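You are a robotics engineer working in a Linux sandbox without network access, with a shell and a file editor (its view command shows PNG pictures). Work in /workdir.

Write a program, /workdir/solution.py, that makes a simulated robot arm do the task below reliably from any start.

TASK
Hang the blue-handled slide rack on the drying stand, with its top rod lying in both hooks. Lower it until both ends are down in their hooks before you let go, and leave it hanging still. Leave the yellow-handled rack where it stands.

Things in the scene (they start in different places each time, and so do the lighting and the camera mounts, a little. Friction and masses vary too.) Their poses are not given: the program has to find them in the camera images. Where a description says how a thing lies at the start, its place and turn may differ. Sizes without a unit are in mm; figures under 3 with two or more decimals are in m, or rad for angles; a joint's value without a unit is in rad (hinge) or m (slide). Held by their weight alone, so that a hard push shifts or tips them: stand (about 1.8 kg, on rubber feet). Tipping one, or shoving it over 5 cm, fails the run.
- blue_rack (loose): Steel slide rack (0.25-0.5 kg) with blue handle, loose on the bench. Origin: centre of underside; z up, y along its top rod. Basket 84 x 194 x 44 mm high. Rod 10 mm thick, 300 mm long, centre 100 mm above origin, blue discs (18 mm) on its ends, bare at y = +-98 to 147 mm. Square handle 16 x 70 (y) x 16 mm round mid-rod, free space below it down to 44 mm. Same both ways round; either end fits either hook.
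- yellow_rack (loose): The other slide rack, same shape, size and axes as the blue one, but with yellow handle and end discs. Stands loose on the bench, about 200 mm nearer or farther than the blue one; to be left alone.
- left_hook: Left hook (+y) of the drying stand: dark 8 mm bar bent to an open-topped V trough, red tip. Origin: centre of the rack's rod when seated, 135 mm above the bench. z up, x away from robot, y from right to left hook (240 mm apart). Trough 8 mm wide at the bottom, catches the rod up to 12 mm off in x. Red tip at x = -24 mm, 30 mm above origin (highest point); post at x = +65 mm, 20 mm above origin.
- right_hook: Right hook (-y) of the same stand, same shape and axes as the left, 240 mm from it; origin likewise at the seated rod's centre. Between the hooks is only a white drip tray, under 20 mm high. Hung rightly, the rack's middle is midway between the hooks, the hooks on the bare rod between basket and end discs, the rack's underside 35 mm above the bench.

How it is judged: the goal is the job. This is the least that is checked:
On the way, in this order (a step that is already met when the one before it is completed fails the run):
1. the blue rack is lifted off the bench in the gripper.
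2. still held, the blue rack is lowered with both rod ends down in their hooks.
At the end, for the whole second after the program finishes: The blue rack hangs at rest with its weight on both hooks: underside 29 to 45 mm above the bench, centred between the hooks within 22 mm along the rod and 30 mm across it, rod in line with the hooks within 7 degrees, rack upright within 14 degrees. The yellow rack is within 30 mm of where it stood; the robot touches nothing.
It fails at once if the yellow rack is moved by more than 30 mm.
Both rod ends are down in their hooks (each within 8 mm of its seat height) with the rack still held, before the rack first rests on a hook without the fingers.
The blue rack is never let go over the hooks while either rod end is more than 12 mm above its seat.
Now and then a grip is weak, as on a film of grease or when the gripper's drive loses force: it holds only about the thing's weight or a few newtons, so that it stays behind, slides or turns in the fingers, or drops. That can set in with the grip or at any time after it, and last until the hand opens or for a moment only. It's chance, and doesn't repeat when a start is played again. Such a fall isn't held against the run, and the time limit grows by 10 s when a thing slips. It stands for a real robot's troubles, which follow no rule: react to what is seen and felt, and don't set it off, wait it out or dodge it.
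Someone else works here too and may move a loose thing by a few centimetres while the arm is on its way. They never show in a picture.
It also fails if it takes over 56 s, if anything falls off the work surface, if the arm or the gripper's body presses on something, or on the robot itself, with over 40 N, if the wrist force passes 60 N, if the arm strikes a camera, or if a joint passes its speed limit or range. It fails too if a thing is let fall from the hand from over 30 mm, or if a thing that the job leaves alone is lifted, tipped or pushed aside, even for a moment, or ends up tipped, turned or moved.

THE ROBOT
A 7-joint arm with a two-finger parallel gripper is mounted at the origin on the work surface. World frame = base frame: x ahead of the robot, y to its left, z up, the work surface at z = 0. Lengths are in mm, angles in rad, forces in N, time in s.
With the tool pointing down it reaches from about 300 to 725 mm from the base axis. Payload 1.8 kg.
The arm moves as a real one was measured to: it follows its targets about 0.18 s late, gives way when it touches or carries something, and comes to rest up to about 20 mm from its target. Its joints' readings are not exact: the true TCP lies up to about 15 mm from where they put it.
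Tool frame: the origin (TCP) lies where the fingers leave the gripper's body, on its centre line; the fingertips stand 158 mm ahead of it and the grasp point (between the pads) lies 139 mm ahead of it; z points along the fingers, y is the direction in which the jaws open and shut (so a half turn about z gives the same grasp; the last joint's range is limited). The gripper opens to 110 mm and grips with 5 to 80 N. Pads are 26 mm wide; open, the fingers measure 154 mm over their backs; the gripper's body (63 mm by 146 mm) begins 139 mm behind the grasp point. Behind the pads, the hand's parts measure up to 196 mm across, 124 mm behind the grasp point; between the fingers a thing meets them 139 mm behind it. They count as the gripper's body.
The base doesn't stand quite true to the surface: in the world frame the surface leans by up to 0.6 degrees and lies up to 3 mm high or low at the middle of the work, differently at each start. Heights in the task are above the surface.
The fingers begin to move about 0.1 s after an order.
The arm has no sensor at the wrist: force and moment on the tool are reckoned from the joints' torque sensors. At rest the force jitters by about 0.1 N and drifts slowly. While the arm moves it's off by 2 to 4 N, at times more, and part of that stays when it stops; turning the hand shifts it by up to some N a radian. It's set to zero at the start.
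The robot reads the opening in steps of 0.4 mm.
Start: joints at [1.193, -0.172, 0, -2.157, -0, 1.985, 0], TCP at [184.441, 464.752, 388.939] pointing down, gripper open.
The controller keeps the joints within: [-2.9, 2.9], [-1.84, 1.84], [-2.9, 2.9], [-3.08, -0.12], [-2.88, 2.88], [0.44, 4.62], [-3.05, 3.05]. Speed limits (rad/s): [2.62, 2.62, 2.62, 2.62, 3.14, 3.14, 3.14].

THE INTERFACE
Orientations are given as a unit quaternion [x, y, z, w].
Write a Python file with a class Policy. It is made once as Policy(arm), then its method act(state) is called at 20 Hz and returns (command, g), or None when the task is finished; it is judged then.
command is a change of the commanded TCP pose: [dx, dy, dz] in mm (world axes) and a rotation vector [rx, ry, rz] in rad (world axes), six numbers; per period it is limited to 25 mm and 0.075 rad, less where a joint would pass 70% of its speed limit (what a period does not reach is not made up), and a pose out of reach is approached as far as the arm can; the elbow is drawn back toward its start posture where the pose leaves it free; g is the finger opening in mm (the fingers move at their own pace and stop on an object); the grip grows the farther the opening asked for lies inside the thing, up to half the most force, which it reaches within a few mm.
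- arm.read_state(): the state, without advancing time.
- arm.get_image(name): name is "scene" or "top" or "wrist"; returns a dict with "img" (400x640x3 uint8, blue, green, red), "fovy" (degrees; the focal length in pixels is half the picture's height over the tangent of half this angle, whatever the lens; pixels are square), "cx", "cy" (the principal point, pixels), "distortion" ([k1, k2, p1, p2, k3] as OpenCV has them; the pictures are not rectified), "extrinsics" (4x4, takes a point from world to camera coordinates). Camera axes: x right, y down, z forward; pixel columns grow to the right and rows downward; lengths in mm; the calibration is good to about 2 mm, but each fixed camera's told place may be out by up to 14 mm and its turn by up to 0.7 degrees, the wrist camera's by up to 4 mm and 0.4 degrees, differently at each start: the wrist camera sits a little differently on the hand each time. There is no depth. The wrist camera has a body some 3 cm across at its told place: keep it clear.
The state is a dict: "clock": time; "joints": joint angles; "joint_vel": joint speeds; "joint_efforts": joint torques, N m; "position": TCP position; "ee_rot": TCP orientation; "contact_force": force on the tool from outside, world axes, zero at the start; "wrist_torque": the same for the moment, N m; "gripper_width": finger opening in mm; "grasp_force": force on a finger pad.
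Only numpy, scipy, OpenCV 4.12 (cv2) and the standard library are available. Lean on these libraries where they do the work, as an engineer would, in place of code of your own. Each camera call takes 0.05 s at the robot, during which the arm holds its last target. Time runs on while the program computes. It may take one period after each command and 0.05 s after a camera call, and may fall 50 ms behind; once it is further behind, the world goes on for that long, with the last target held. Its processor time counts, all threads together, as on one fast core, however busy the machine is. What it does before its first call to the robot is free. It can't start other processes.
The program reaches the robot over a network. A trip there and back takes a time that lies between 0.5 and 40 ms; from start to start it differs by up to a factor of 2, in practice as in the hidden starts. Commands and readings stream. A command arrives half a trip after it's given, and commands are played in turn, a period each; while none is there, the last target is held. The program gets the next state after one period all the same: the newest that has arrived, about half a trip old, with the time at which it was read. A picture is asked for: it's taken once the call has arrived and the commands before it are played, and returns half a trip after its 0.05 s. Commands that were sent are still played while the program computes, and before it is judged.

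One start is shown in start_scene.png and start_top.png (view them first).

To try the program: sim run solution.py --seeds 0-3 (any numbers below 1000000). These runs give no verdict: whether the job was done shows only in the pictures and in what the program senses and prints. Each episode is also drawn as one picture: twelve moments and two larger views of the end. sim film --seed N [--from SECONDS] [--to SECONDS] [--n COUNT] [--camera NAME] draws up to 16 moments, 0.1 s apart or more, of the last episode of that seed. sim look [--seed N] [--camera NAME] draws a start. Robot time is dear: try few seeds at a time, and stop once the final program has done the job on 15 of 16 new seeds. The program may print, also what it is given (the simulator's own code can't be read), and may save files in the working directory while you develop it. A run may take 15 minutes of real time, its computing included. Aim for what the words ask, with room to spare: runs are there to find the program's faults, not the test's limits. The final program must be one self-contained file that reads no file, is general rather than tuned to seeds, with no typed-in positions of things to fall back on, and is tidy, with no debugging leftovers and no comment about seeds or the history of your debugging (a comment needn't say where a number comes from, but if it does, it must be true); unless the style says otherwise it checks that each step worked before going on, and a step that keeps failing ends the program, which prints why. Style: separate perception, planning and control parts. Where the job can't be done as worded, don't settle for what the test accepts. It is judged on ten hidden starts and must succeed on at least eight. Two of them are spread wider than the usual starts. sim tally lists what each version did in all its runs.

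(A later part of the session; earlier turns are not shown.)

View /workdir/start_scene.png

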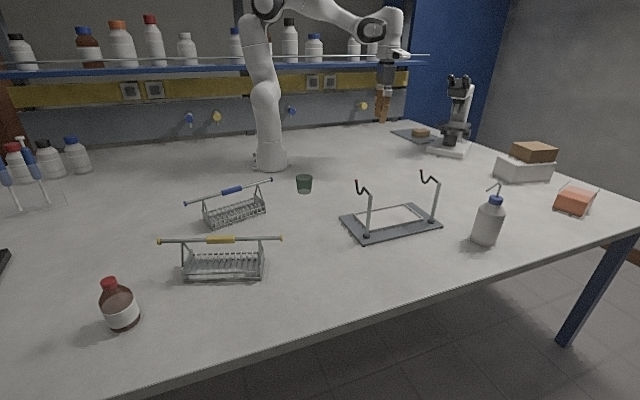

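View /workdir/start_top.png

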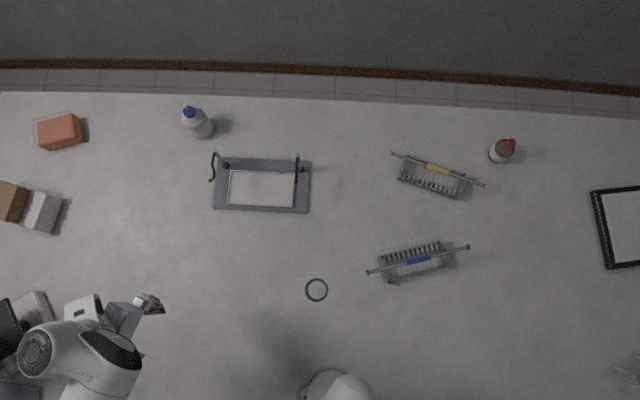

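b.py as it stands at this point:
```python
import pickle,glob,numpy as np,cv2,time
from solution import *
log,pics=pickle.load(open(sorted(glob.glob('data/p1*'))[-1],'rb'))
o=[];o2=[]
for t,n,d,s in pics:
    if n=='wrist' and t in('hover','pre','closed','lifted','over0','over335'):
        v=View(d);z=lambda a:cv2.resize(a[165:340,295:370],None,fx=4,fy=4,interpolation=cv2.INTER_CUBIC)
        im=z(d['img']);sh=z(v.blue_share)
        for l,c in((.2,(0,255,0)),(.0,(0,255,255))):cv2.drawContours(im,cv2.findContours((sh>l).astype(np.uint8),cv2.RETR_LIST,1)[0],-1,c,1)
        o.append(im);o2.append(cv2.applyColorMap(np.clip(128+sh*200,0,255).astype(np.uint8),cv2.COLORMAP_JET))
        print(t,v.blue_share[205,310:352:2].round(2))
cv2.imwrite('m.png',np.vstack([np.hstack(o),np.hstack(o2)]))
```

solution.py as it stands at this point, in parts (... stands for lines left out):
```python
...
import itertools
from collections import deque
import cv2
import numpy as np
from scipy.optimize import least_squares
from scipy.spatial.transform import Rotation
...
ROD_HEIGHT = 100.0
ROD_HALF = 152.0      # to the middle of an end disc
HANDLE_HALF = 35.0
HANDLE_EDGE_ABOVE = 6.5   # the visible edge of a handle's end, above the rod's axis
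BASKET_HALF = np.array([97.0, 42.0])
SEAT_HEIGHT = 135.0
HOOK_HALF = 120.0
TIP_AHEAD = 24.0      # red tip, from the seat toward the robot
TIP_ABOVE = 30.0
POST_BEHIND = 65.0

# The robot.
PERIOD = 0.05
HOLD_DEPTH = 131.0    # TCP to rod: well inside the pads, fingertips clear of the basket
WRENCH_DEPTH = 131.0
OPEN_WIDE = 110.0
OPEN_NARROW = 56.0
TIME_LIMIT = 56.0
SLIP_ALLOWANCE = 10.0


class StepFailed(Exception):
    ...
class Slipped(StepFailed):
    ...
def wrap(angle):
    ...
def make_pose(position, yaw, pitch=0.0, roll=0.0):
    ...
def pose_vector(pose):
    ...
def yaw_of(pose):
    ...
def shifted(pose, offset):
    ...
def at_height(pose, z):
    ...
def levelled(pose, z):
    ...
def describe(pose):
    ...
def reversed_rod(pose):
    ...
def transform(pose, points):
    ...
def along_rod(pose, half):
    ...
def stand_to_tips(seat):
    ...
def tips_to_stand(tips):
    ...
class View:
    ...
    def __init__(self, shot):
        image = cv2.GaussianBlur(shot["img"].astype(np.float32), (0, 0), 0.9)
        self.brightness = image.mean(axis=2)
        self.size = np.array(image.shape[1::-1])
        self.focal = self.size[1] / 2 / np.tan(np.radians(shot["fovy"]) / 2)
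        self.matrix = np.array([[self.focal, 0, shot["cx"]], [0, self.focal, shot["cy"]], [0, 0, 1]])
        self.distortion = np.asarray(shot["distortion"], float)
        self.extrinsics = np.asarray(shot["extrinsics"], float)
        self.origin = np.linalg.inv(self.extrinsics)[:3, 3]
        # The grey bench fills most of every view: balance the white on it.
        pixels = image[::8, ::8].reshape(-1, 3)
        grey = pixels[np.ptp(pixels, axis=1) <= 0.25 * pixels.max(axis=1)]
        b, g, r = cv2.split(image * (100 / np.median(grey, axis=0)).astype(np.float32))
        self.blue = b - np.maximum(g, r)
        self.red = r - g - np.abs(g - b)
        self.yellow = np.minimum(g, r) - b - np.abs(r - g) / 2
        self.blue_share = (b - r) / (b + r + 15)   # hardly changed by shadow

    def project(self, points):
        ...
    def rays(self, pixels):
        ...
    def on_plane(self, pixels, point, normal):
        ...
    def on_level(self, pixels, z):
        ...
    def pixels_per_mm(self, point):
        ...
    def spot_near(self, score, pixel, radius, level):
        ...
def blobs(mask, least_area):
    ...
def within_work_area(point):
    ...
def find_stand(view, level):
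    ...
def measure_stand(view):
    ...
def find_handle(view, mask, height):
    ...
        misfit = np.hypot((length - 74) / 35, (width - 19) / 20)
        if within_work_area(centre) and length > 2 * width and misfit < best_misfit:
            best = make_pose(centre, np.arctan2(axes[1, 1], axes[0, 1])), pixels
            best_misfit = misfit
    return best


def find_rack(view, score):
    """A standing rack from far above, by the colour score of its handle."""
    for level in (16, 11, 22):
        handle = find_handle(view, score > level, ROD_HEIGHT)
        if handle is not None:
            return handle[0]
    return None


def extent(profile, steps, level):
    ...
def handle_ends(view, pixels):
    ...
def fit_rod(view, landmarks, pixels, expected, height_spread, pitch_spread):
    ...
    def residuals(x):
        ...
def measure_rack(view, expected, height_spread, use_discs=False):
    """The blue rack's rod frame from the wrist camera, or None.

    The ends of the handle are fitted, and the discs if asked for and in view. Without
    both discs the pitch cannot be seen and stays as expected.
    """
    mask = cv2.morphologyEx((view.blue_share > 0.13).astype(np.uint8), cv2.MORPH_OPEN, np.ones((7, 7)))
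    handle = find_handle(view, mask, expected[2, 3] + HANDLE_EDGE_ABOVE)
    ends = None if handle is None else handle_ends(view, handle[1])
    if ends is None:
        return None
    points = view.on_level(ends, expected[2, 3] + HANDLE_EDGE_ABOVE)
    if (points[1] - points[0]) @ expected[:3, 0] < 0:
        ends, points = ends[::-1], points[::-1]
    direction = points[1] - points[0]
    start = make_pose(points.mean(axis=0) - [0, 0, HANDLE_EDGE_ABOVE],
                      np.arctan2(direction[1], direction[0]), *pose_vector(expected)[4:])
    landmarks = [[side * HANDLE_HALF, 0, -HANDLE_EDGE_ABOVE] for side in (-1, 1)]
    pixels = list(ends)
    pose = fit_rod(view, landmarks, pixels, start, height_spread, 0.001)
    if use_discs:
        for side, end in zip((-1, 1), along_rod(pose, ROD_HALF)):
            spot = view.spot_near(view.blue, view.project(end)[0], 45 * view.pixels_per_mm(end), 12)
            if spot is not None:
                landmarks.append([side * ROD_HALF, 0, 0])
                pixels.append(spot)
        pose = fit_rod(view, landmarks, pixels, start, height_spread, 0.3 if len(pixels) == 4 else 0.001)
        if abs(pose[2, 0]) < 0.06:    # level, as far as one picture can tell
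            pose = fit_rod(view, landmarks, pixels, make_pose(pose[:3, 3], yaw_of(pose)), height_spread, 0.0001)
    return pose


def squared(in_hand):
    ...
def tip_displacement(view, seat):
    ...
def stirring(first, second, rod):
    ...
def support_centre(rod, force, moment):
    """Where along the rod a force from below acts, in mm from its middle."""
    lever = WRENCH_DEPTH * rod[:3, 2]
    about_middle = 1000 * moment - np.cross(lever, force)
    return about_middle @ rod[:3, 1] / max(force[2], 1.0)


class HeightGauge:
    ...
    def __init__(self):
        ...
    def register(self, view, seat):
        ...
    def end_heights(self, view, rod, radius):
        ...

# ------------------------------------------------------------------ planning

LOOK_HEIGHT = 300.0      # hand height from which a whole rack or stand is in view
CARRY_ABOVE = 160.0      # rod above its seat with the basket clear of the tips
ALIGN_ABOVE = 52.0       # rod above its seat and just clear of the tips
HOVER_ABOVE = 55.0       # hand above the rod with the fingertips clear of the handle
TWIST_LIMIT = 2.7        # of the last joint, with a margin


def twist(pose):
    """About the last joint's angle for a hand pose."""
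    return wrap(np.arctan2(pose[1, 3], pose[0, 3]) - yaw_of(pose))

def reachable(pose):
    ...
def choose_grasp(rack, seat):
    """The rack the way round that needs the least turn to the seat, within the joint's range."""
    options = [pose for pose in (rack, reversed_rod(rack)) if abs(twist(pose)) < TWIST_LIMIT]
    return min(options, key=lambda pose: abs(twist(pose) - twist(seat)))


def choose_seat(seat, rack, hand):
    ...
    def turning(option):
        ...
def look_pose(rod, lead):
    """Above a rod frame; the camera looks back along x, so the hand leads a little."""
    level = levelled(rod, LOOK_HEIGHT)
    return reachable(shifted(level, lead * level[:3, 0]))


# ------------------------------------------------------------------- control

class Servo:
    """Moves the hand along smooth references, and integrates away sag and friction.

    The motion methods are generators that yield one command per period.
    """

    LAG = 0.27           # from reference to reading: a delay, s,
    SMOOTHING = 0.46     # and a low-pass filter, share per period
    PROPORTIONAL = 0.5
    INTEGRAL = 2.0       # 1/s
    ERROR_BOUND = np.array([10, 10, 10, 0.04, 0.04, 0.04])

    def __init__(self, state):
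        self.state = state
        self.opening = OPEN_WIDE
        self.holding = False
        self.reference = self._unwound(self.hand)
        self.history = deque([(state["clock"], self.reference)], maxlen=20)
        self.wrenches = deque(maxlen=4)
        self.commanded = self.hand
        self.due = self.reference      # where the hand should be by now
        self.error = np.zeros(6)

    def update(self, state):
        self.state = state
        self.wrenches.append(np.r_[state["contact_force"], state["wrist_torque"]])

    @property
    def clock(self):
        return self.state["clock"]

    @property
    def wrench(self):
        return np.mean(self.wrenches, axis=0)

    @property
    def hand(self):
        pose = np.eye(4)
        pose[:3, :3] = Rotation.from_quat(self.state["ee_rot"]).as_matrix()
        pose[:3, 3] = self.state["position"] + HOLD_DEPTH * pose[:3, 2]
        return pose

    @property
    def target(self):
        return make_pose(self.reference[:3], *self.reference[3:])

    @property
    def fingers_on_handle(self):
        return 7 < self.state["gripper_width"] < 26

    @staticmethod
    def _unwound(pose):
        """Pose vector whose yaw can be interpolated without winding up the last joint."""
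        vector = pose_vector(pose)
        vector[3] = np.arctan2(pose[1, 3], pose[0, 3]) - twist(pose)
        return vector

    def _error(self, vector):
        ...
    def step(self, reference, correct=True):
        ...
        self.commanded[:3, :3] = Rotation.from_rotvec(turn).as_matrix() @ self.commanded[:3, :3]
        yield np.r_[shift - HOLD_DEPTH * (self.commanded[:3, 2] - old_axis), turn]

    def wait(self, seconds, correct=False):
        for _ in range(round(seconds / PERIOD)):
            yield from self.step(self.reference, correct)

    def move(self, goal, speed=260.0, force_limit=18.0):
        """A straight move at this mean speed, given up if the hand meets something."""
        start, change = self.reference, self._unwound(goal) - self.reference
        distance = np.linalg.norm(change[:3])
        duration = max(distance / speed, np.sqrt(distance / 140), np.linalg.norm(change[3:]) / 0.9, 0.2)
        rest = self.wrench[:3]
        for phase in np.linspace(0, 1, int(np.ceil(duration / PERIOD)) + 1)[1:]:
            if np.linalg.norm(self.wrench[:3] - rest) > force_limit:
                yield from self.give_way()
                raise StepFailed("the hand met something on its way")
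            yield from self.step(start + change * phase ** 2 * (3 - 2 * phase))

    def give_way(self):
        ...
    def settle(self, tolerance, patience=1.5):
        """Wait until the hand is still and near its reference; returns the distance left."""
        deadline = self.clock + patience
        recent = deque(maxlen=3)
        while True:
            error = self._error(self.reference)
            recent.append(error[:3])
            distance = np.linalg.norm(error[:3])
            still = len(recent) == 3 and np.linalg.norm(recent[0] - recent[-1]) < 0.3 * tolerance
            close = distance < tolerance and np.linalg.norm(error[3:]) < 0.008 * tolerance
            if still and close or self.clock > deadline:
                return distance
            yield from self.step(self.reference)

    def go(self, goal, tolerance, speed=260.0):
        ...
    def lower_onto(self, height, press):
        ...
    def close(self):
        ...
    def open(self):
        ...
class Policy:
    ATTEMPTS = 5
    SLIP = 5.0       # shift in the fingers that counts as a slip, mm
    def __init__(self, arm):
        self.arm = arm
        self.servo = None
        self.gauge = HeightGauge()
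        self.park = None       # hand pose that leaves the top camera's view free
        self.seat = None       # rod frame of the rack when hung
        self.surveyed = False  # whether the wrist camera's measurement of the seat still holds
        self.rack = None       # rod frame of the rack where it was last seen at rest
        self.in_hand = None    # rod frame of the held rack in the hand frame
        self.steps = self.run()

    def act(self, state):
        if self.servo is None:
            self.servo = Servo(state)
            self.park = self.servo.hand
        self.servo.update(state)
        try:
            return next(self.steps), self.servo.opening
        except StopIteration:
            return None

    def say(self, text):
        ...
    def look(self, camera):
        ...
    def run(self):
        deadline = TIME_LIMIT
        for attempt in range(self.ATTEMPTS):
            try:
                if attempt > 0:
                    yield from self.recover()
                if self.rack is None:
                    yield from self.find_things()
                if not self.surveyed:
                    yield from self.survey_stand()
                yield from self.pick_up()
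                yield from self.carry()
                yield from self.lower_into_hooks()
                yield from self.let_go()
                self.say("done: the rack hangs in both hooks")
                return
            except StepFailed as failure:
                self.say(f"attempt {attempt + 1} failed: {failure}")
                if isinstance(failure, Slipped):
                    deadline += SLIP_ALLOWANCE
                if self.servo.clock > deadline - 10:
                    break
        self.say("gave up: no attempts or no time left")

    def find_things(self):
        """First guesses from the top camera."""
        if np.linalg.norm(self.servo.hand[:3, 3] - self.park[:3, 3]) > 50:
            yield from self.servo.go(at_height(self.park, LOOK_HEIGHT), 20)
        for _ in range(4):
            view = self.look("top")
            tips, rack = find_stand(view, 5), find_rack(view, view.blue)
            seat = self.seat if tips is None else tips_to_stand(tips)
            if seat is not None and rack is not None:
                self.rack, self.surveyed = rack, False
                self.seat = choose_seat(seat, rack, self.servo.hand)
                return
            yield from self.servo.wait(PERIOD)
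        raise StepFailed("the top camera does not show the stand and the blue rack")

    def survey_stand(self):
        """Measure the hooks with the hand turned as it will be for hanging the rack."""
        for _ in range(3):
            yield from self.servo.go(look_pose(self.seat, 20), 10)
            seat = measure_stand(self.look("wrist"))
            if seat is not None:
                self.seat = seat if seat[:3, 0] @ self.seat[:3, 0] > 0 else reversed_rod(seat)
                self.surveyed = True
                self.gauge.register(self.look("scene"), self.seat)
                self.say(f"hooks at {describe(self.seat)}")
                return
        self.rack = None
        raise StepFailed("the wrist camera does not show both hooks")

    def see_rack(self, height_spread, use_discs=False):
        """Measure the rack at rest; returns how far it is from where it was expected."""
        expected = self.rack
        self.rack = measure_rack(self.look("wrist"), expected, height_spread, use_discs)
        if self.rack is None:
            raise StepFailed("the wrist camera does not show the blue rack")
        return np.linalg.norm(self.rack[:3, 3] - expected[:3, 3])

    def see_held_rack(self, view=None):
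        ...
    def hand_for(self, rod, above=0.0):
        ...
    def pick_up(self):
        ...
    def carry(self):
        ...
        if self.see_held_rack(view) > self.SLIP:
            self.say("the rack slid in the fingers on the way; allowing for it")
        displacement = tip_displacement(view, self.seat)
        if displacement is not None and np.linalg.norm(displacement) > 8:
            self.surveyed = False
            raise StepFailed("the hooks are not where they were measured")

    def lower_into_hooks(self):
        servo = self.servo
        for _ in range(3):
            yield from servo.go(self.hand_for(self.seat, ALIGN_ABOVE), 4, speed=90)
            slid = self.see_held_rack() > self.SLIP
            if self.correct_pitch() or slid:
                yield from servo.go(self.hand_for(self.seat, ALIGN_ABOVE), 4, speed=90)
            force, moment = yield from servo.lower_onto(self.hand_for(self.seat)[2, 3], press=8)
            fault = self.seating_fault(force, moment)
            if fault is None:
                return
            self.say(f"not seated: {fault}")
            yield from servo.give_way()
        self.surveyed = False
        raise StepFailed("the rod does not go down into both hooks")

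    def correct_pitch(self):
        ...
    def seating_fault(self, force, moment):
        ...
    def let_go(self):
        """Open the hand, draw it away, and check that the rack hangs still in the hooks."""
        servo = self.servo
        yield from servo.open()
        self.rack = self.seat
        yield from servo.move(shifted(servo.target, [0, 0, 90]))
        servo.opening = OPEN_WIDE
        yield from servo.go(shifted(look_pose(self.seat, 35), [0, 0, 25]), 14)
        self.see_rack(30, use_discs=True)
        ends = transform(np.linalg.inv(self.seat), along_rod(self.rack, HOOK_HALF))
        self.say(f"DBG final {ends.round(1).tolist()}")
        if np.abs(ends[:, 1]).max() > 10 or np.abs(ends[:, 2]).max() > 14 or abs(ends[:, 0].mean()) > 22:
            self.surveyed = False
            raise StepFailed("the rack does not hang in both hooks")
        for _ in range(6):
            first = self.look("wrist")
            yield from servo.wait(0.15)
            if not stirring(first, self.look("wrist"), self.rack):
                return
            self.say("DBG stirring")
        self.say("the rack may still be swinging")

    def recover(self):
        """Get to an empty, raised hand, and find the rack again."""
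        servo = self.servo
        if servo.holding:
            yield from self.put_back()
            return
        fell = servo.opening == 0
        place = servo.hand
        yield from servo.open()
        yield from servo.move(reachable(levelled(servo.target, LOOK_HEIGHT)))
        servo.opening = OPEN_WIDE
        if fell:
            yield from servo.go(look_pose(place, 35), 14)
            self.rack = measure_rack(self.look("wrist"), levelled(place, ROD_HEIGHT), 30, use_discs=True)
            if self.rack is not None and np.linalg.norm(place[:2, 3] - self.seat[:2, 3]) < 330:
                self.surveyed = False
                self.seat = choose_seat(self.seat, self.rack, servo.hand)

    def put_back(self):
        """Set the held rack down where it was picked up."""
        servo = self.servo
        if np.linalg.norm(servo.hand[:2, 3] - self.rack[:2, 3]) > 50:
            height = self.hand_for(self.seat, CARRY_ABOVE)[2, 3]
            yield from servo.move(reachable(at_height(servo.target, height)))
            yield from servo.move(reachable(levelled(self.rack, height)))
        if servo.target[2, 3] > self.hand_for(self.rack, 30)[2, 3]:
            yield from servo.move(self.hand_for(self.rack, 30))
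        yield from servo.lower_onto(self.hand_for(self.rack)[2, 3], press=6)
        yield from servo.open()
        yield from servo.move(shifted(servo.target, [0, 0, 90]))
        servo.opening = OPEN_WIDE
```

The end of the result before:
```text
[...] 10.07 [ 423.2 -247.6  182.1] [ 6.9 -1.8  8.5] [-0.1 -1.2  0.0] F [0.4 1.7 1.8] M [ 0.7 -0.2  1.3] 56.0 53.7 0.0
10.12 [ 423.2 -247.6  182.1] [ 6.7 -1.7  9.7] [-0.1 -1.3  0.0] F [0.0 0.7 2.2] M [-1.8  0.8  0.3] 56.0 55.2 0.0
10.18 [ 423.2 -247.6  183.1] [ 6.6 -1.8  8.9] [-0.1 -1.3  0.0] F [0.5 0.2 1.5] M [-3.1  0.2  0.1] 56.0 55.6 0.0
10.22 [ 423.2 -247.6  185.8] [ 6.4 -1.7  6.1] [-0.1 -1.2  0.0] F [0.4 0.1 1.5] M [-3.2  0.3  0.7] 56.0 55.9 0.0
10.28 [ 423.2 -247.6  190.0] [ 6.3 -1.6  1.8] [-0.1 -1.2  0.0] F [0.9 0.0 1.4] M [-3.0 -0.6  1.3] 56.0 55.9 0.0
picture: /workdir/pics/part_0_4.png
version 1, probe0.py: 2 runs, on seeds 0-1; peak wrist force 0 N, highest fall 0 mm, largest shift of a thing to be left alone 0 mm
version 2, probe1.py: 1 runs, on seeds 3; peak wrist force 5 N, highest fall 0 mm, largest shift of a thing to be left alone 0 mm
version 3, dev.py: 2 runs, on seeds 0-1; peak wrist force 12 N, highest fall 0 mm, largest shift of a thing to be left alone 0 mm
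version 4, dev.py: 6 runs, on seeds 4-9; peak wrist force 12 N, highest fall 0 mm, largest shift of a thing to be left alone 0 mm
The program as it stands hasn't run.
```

```bash
cd /workdir; cat > b.py <<'E'
import pickle,glob,numpy as np,cv2,time
from solution import *
np.set_printoptions(precision=2,suppress=True,linewidth=200)
o=[]
F=sorted(glob.glob('data/r_*'))[2:]
for f in F:
    log,pics=pickle.load(open(f,'rb'));W=[p for p in pics if p[0]=='wrist']
    V=[View(p[1]) for p in W[-5:]]
    print([(round(float(np.linalg.norm(a.origin-b.origin)),2),round(float(np.percentile(abs(a.brightness-b.brightness)[90:280,280:360],98)),1)) for a,b in zip(V,V[1:])])
    print(' survey/look speed',[np.abs(p[2]['joint_vel']).max().round(3) for p in W[:3]])
    o.append(np.hstack([W[1][1]['img'][:,220:440],W[5][1]['img'][:,260:400],W[-1][1]['img'][:,230:430],cv2.cvtColor(np.clip(abs(V[-1].brightness-V[-2].brightness)*10,0,255).astype(np.uint8)[:,250:400],8)]))
cv2.imwrite('m.png',np.vstack([np.hstack(o[i:i+2]) for i in (0,2,4)]))
E
python3 b.py
```

View /workdir/m.png

```text
[(1.79, 27.6), (3.09, 58.2), (0.24, 8.0), (0.5, 4.7)]
 survey/look speed [np.float64(0.124), np.float64(0.162), np.float64(0.111)]
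[(2.33, 29.3), (3.28, 37.4), (0.3, 11.9), (0.63, 8.3)]
 survey/look speed [np.float64(0.131), np.float64(0.135), np.float64(0.128)]
[(2.55, 18.0), (3.77, 40.8), (0.36, 7.2), (0.69, 8.0)]
 survey/look speed [np.float64(0.122), np.float64(0.177), np.float64(0.107)]
[(0.49, 25.3), (1.38, 15.1), (0.09, 5.0), (0.35, 6.9)]
 survey/look speed [np.float64(0.141), np.float64(0.156), np.float64(0.087)]
[(0.53, 27.8), (1.54, 24.7), (0.13, 4.9), (0.31, 9.9)]
 survey/look speed [np.float64(0.118), np.float64(0.183), np.float64(0.117)]
[(1.93, 19.3), (3.76, 39.6), (0.3, 9.8), (0.87, 8.5)]
 survey/look speed [np.float64(0.113), np.float64(0.118), np.float64(0.07)]
```

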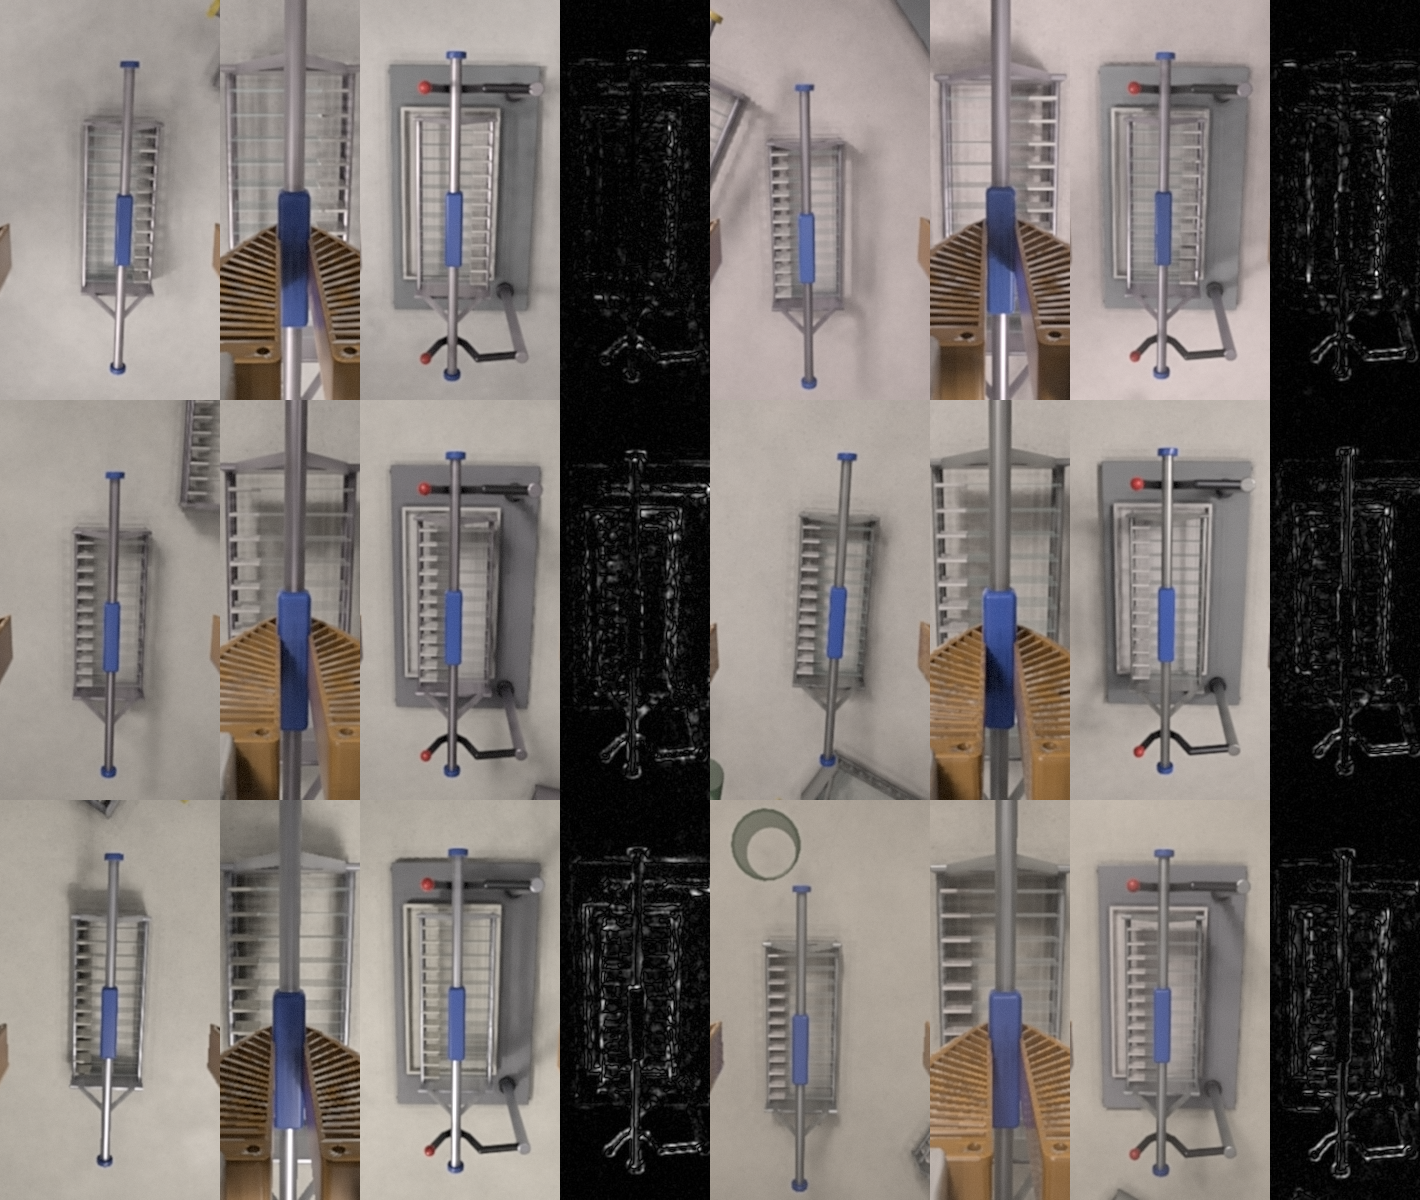

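```bash
cd /workdir; python3 - <<'E'
s=open('solution.py').read()
def rep(a,b):
    global s
    assert a in s,a
    s=s.replace(a,b)
rep('''TIP_AHEAD = 24.0      # red tip, from the seat toward the robot
TIP_ABOVE = 30.0
POST_BEHIND = 65.0
''','''TIP_AHEAD = 24.0      # middle of a red tip, from the seat toward the robot
TIP_ABOVE = 27.0
''')
rep("WRENCH_DEPTH = 131.0\n","FIRM_GRIP = 18.0      # least pad force of a sound grip, N\n")
rep("lever = WRENCH_DEPTH *","lever = HOLD_DEPTH *")
rep('''        self.origin = np.linalg.inv(self.extrinsics)[:3, 3]
''','''        self.pose = np.linalg.inv(self.extrinsics)
        self.origin = self.pose[:3, 3]
''')
rep('''        grey = pixels[np.ptp(pixels, axis=1) <= 0.25 * pixels.max(axis=1)]
''','''        saturation = np.ptp(pixels, axis=1) / (pixels.max(axis=1) + 1)
        grey = pixels[saturation <= np.percentile(saturation, 70)]
''')
rep('''        self.yellow = np.minimum(g, r) - b - np.abs(r - g) / 2
''','')
rep('''def find_rack(view, score):
    """A standing rack from far above, by the colour score of its handle."""''','''def find_rack(view):
    """The blue rack from far above, taken to be standing."""''')
rep("find_handle(view, score > level","find_handle(view, view.blue > level")
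rep("abs(pose[2, 0]) < 0.06","abs(pose[2, 0]) < 0.1")
rep("TWIST_LIMIT = 2.7 ","TWIST_LIMIT = 2.6 ")
rep('''    options = [pose for pose in (rack, reversed_rod(rack)) if abs(twist(pose)) < TWIST_LIMIT]''','''    options = [pose for pose in (rack, reversed_rod(rack)) if abs(twist(pose)) < TWIST_LIMIT]''')
rep('''    def move(self, goal, speed=260.0, force_limit=18.0):''','''    def move(self, goal, speed=260.0):''')
rep('''        duration = max(distance / speed, np.sqrt(distance / 140), np.linalg.norm(change[3:]) / 0.9, 0.2)
''','''        turn = np.linalg.norm(change[3:])
        duration = max(distance / speed, np.sqrt(distance / 140), turn / 0.9, 0.2)
        force_limit = 19 + 5 * turn    # turning the hand shifts the force reading
''')
rep("< 0.3 * tolerance","< 1.2")
rep('''    @staticmethod
    def _unwound''','''    @property
    def grip_is_firm(self):
        return self.state["grasp_force"] > FIRM_GRIP

    @staticmethod
    def _unwound''')
rep('''        self.seat = None       # rod''','''        self.mount = None      # the wrist camera in the hand frame
        self.seat = None       # rod''')
rep('''        self.in_hand = None    # rod''','''        self.close_by = False  # whether that was a close look, with the hand still over it
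        self.in_hand = None    # rod''')
rep('''            self.servo = Servo(state)
            self.park = self.servo.hand
''','''            self.servo = Servo(state)
''')
rep('''        deadline = TIME_LIMIT
''','''        self.park = levelled(self.servo.hand, LOOK_HEIGHT)
        self.mount = np.linalg.inv(self.servo.hand) @ self.look("wrist").pose
        deadline = TIME_LIMIT
''')
a=s.index("    def find_things");b=s.index("    def survey_stand")
s=s[:a]+'''    def find_things(self):
        """First guesses from the fixed cameras."""
        if np.linalg.norm(self.servo.hand[:2, 3] - self.park[:2, 3]) > 50:
            yield from self.servo.go(self.park, 20)
        for level in (5.0, 4.0, 3.0):
            view = self.look("top")
            tips, rack = find_stand(view, level), find_rack(view)
            if tips is None:
                tips = find_stand(self.look("scene"), level)
            if tips is not None and rack is not None:
                self.rack, self.surveyed = rack, False
                self.seat = choose_seat(tips_to_stand(tips), rack, self.servo.hand)
                return
        raise StepFailed("the fixed cameras do not show the stand and the blue rack")

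'''+s[b:]
a=s.index("    def see_rack");b=s.index("    def lower_into_hooks")
s=s[:a]+'''    def view_rack(self, height=0.0):
        """Measure the whole rack from above where it is expected."""
        self.servo.opening = OPEN_WIDE
        yield from self.servo.go(reachable(shifted(look_pose(self.rack, 35), [0, 0, height])), 14)
        self.rack = measure_rack(self.look("wrist"), self.rack, 30, use_discs=True)
        if self.rack is None:
            raise StepFailed("the wrist camera does not show the blue rack")
        self.say(f"rack at {describe(self.rack)}")

    def track_rack(self):
        """Follow the handle from close by; returns how far it is from where it was expected."""
        rack = measure_rack(self.look("wrist"), self.rack, 0.3)
        if rack is None:
            raise StepFailed("the handle is not below the fingers")
        expected, self.rack = self.rack, rack
        return np.linalg.norm(along_rod(rack, HANDLE_HALF) - along_rod(expected, HANDLE_HALF), axis=1).max()

    def see_held_rack(self, view=None):
        """Measure the rack in the fingers; returns how far it has shifted there."""
        view = view or self.look("wrist")
        hand = view.pose @ np.linalg.inv(self.mount)
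        rack = measure_rack(view, hand @ self.in_hand, 20)
        if rack is None:
            self.say("the handle is felt but not seen in the fingers")
            return 0.0
        before, self.in_hand = self.in_hand, squared(np.linalg.inv(hand) @ rack)
        self.say(f"DBG in hand {self.in_hand[:3,3].round(1)} {self.servo.state['grasp_force']:.0f}")
        return np.linalg.norm(self.in_hand[:3, 3] - before[:3, 3])

    def check_grip(self):
        if self.see_held_rack() > self.SLIP:
            raise Slipped("the rack slides in the fingers")
        if not self.servo.grip_is_firm:
            raise Slipped("the grip has lost its force")

    def hand_for(self, rod, above=0.0):
        """The hand pose that holds the rack some height above a rod frame."""
        return shifted(rod, [0, 0, above]) @ np.linalg.inv(self.in_hand)

    def pick_up(self):
        servo = self.servo
        if not self.close_by:
            self.rack = choose_grasp(self.rack, self.seat)
            yield from self.view_rack()
        self.close_by = False
        if self.rack[2, 3] < 0.7 * ROD_HEIGHT:
            raise StepFailed("the rack lies on its side")
        if abs(twist(self.rack)) > TWIST_LIMIT + 0.3:
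            raise StepFailed("the rack has turned beyond the wrist's range")
        servo.opening = OPEN_NARROW
        for _ in range(4):
            yield from servo.go(shifted(self.rack, -HOVER_ABOVE * self.rack[:3, 2]), 7)
            if self.track_rack() > 10:
                continue
            yield from servo.go(self.rack, 3, speed=100)
            if self.track_rack() < 6:
                break
            yield from servo.move(shifted(servo.target, [0, 0, HOVER_ABOVE]))
        else:
            raise StepFailed("the rack does not stay where it is seen")
        self.in_hand = squared(np.linalg.inv(servo.hand) @ self.rack)
        if not (yield from servo.close()):
            raise StepFailed("the fingers closed on nothing")
        self.see_held_rack()
        if np.abs(self.in_hand[:3, 3]).max() > 13:
            raise StepFailed("the handle is not in the middle of the pads")
        yield from servo.go(shifted(servo.target, [0, 0, 24]), 9)
        self.check_grip()

    def carry(self):
        servo = self.servo
        over = reachable(self.hand_for(self.seat, CARRY_ABOVE))
        yield from servo.move(reachable(levelled(servo.target, over[2, 3])))
        self.check_grip()
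        yield from servo.go(over, 7)
        view = self.look("wrist")
        if self.see_held_rack(view) > self.SLIP:
            # The hooks are now the nearest place to set it down.
            self.say("the rack slid in the fingers on the way; allowing for it")
            yield from servo.go(reachable(self.hand_for(self.seat, CARRY_ABOVE)), 7)
        displacement = tip_displacement(view, self.seat)
        if displacement is not None and np.linalg.norm(displacement) > 8:
            self.surveyed = False
            raise StepFailed("the hooks are not where they were measured")

'''+s[b:]
rep('''        servo.opening = OPEN_WIDE
        yield from servo.go(shifted(look_pose(self.seat, 35), [0, 0, 25]), 14)
        self.see_rack(30, use_discs=True)
''','''        yield from self.view_rack(height=25)
''')
rep('''        for _ in range(6):
            first = self.look("wrist")
            yield from servo.wait(0.15)
''','''        for _ in range(8):
            yield from servo.wait(0.2)
            first = self.look("wrist")
            yield from servo.wait(0.15)
''')
a=s.index("    def recover(")
s=s[:a]+'''    def recover(self):
        """Get to an empty hand, and to a place from which to look for the rack again."""
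        servo = self.servo
        if servo.holding:
            yield from self.put_back()
            return
        fell, place = servo.opening == 0, servo.hand
        yield from servo.open()
        yield from servo.move(reachable(levelled(servo.target, LOOK_HEIGHT)))
        if fell:
            self.rack = levelled(place, ROD_HEIGHT)
            yield from self.view_rack()
            if np.linalg.norm(place[:2, 3] - self.seat[:2, 3]) < 330:    # it may have struck the stand
                self.surveyed = False
                self.seat = choose_seat(self.seat, self.rack, servo.hand)

    def put_back(self):
        """Set the held rack down where it was picked up."""
        servo = self.servo
        if np.linalg.norm(servo.hand[:2, 3] - self.rack[:2, 3]) > 50:
            height = self.hand_for(self.seat, CARRY_ABOVE)[2, 3]
            yield from servo.move(reachable(at_height(servo.target, height)))
            yield from servo.move(reachable(levelled(self.rack, height)))
        if servo.target[2, 3] > self.hand_for(self.rack, 40)[2, 3]:
            yield from servo.move(self.hand_for(self.rack, 30))
        yield from servo.lower_onto(self.hand_for(self.rack)[2, 3], press=6)
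        yield from servo.open()
        self.close_by = self.surveyed
        yield from servo.move(at_height(servo.target, self.rack[2, 3] + HOVER_ABOVE if self.close_by else LOOK_HEIGHT))
'''
open('solution.py','w').write(s)
E
cat > b.py <<'E'
import pickle,glob,numpy as np,cv2,time,solution
from solution import *
np.set_printoptions(precision=1,suppress=True,linewidth=200)
d=pickle.load(open(sorted(glob.glob('data/start*'))[0],'rb'))['top']
import subprocess
for i in range(5,29):
    v=View(dict(d,img=cv2.imread(f'pics/look_{i}.png')));t=find_stand(v,5);r=find_rack(v)
    print(i,None if t is None else (describe(tips_to_stand(t)),round(np.linalg.norm(t[0]-t[1])),[round(v.red[int(p[1]+.5),int(p[0]+.5)]) for p in v.project(t)]),r is not None and describe(r))
fr=solution.fit_rod
def f2(*a):
    p=fr(*a)
    if a[-1]==.3: print('   raw',describe(p),round(np.degrees(pose_vector(p)[4]),1))
    return p
solution.fit_rod=f2
for f in sorted(glob.glob('data/r_*')):
    log,pics=pickle.load(open(f,'rb'));W=[p for p in pics if p[0]=='wrist'];S=[p for p in pics if p[0]=='scene']
    v=View(pics[0][1]);t=find_stand(View(S[0][1]),5);seat=measure_stand(View(W[0][1]))
    print(describe(tips_to_stand(find_stand(v,5))),'|',t is not None and describe(tips_to_stand(t)),'|',describe(seat))
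    measure_rack(View(W[1][1]),find_rack(v),30,True);measure_rack(View(W[-1][1]),seat,30,True)
E
python3 b.py
```

```text
5 ('(575, 146, 135) mm, yaw 89, pitch 0 degrees', 240, [10, 12]) (698, -184, 100) mm, yaw 160, pitch -0 degrees
6 ('(601, 156, 135) mm, yaw 68, pitch 0 degrees', 237, [9, 8]) (549, -220, 100) mm, yaw 123, pitch -0 degrees
7 ('(565, 212, 135) mm, yaw 86, pitch 0 degrees', 241, [11, 12]) (499, -347, 100) mm, yaw 74, pitch 0 degrees
8 ('(551, 247, 135) mm, yaw 83, pitch 0 degrees', 242, [8, 9]) (389, -210, 100) mm, yaw -143, pitch 0 degrees
9 ('(554, 146, 135) mm, yaw 72, pitch 0 degrees', 243, [11, 13]) (548, -197, 100) mm, yaw 164, pitch 0 degrees
10 ('(458, 279, 135) mm, yaw 96, pitch 0 degrees', 244, [12, 13]) (360, -291, 100) mm, yaw -171, pitch 0 degrees
11 ('(655, 153, 135) mm, yaw 100, pitch 0 degrees', 239, [10, 13]) (412, -145, 100) mm, yaw 96, pitch 0 degrees
12 ('(542, 214, 135) mm, yaw 74, pitch 0 degrees', 240, [11, 12]) (592, -74, 100) mm, yaw 139, pitch 0 degrees
13 ('(573, 154, 135) mm, yaw 68, pitch 0 degrees', 237, [13, 11]) (386, -225, 100) mm, yaw 98, pitch 0 degrees
14 ('(435, 357, 135) mm, yaw 81, pitch 0 degrees', 242, [13, 12]) (705, -101, 100) mm, yaw 160, pitch 0 degrees
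15 ('(557, 175, 135) mm, yaw 80, pitch 0 degrees', 240, [10, 11]) (675, -121, 100) mm, yaw 97, pitch 0 degrees
16 ('(672, 150, 135) mm, yaw 99, pitch 0 degrees', 244, [14, 15]) (551, -146, 100) mm, yaw 95, pitch 0 degrees
17 ('(541, 225, 135) mm, yaw 70, pitch 0 degrees', 239, [12, 9]) (375, -213, 100) mm, yaw 109, pitch 0 degrees
18 ('(635, 125, 135) mm, yaw 77, pitch 0 degrees', 238, [15, 13]) (489, -140, 100) mm, yaw 157, pitch 0 degrees
19 ('(601, 138, 135) mm, yaw 82, pitch 0 degrees', 244, [12, 10]) (350, -197, 100) mm, yaw 148, pitch 0 degrees
20 ('(506, 308, 135) mm, yaw 72, pitch 0 degrees', 239, [15, 9]) (470, -245, 100) mm, yaw -138, pitch 0 degrees
21 ('(456, 377, 135) mm, yaw 74, pitch 0 degrees', 241, [13, 9]) (325, -258, 100) mm, yaw -170, pitch 0 degrees
22 ('(586, 299, 135) mm, yaw 88, pitch 0 degrees', 245, [13, 10]) (345, -266, 100) mm, yaw -175, pitch 0 degrees
23 ('(522, 202, 135) mm, yaw 84, pitch 0 degrees', 243, [8, 8]) (512, -159, 100) mm, yaw 107, pitch 0 degrees
24 ('(474, 261, 135) mm, yaw 89, pitch 0 degrees', 245, [11, 12]) (432, -154, 100) mm, yaw 65, pitch 0 degrees
25 ('(536, 173, 135) mm, yaw 73, pitch 0 degrees', 238, [13, 9]) (690, -144, 100) mm, yaw 84, pitch 0 degrees
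26 ('(476, 134, 135) mm, yaw 87, pitch 0 degrees', 241, [13, 14]) (598, -153, 100) mm, yaw 146, pitch 0 degrees
27 ('(610, 79, 135) mm, yaw 85, pitch 0 degrees', 238, [10, 8]) (574, -188, 100) mm, yaw 162, pitch 0 degrees
28 ('(468, 242, 135) mm, yaw 94, pitch 0 degrees', 239, [11, 10]) (380, -216, 100) mm, yaw -147, pitch 0 degrees
(654, 180, 135) mm, yaw 105, pitch 0 degrees | (685, 149, 135) mm, yaw 106, pitch 0 degrees | (674, 150, 142) mm, yaw 105, pitch 0 degrees
   raw (687, -232, 102) mm, yaw 133, pitch 3 degrees 3.0
   raw (676, 144, 138) mm, yaw 105, pitch 3 degrees 2.9
(595, 162, 135) mm, yaw 73, pitch 0 degrees | False | (592, 147, 143) mm, yaw 73, pitch 0 degrees
   raw (623, -289, 104) mm, yaw 168, pitch -2 degrees -2.0
   raw (590, 141, 141) mm, yaw 73, pitch 2 degrees 2.3
(555, 222, 135) mm, yaw 86, pitch 0 degrees | (553, 226, 135) mm, yaw 87, pitch 0 degrees | (569, 213, 145) mm, yaw 85, pitch 0 degrees
   raw (422, -252, 106) mm, yaw -141, pitch -3 degrees -2.9
   raw (570, 208, 143) mm, yaw 85, pitch 3 degrees 2.6
(593, 166, 135) mm, yaw 75, pitch 0 degrees | (566, 176, 135) mm, yaw 74, pitch 0 degrees | (609, 153, 140) mm, yaw 75, pitch 0 degrees
   raw (602, -237, 101) mm, yaw 130, pitch 3 degrees 3.4
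   raw (609, 148, 137) mm, yaw 75, pitch 3 degrees 2.8
(576, 186, 135) mm, yaw 82, pitch 0 degrees | False | (588, 181, 138) mm, yaw 82, pitch 0 degrees
   raw (476, -376, 95) mm, yaw 70, pitch 3 degrees 2.5
   raw (588, 177, 136) mm, yaw 82, pitch 2 degrees 1.9
(545, 149, 135) mm, yaw 81, pitch 0 degrees | (525, 169, 135) mm, yaw 81, pitch 0 degrees | (553, 138, 141) mm, yaw 80, pitch 0 degrees
   raw (588, -203, 103) mm, yaw 173, pitch -1 degrees -1.4
   raw (553, 133, 141) mm, yaw 80, pitch 2 degrees 2.1
(454, 238, 135) mm, yaw 100, pitch 0 degrees | (495, 224, 135) mm, yaw 99, pitch 0 degrees | (463, 238, 139) mm, yaw 99, pitch 0 degrees
   raw (389, -342, 102) mm, yaw -168, pitch -3 degrees -2.6
   raw (465, 233, 138) mm, yaw 99, pitch 3 degrees 2.7
(684, 141, 135) mm, yaw 99, pitch 0 degrees | (660, 140, 135) mm, yaw 101, pitch 0 degrees | (679, 125, 141) mm, yaw 99, pitch 0 degrees
   raw (428, -175, 101) mm, yaw 95, pitch 3 degrees 3.1
   raw (681, 121, 137) mm, yaw 99, pitch 3 degrees 2.8
```

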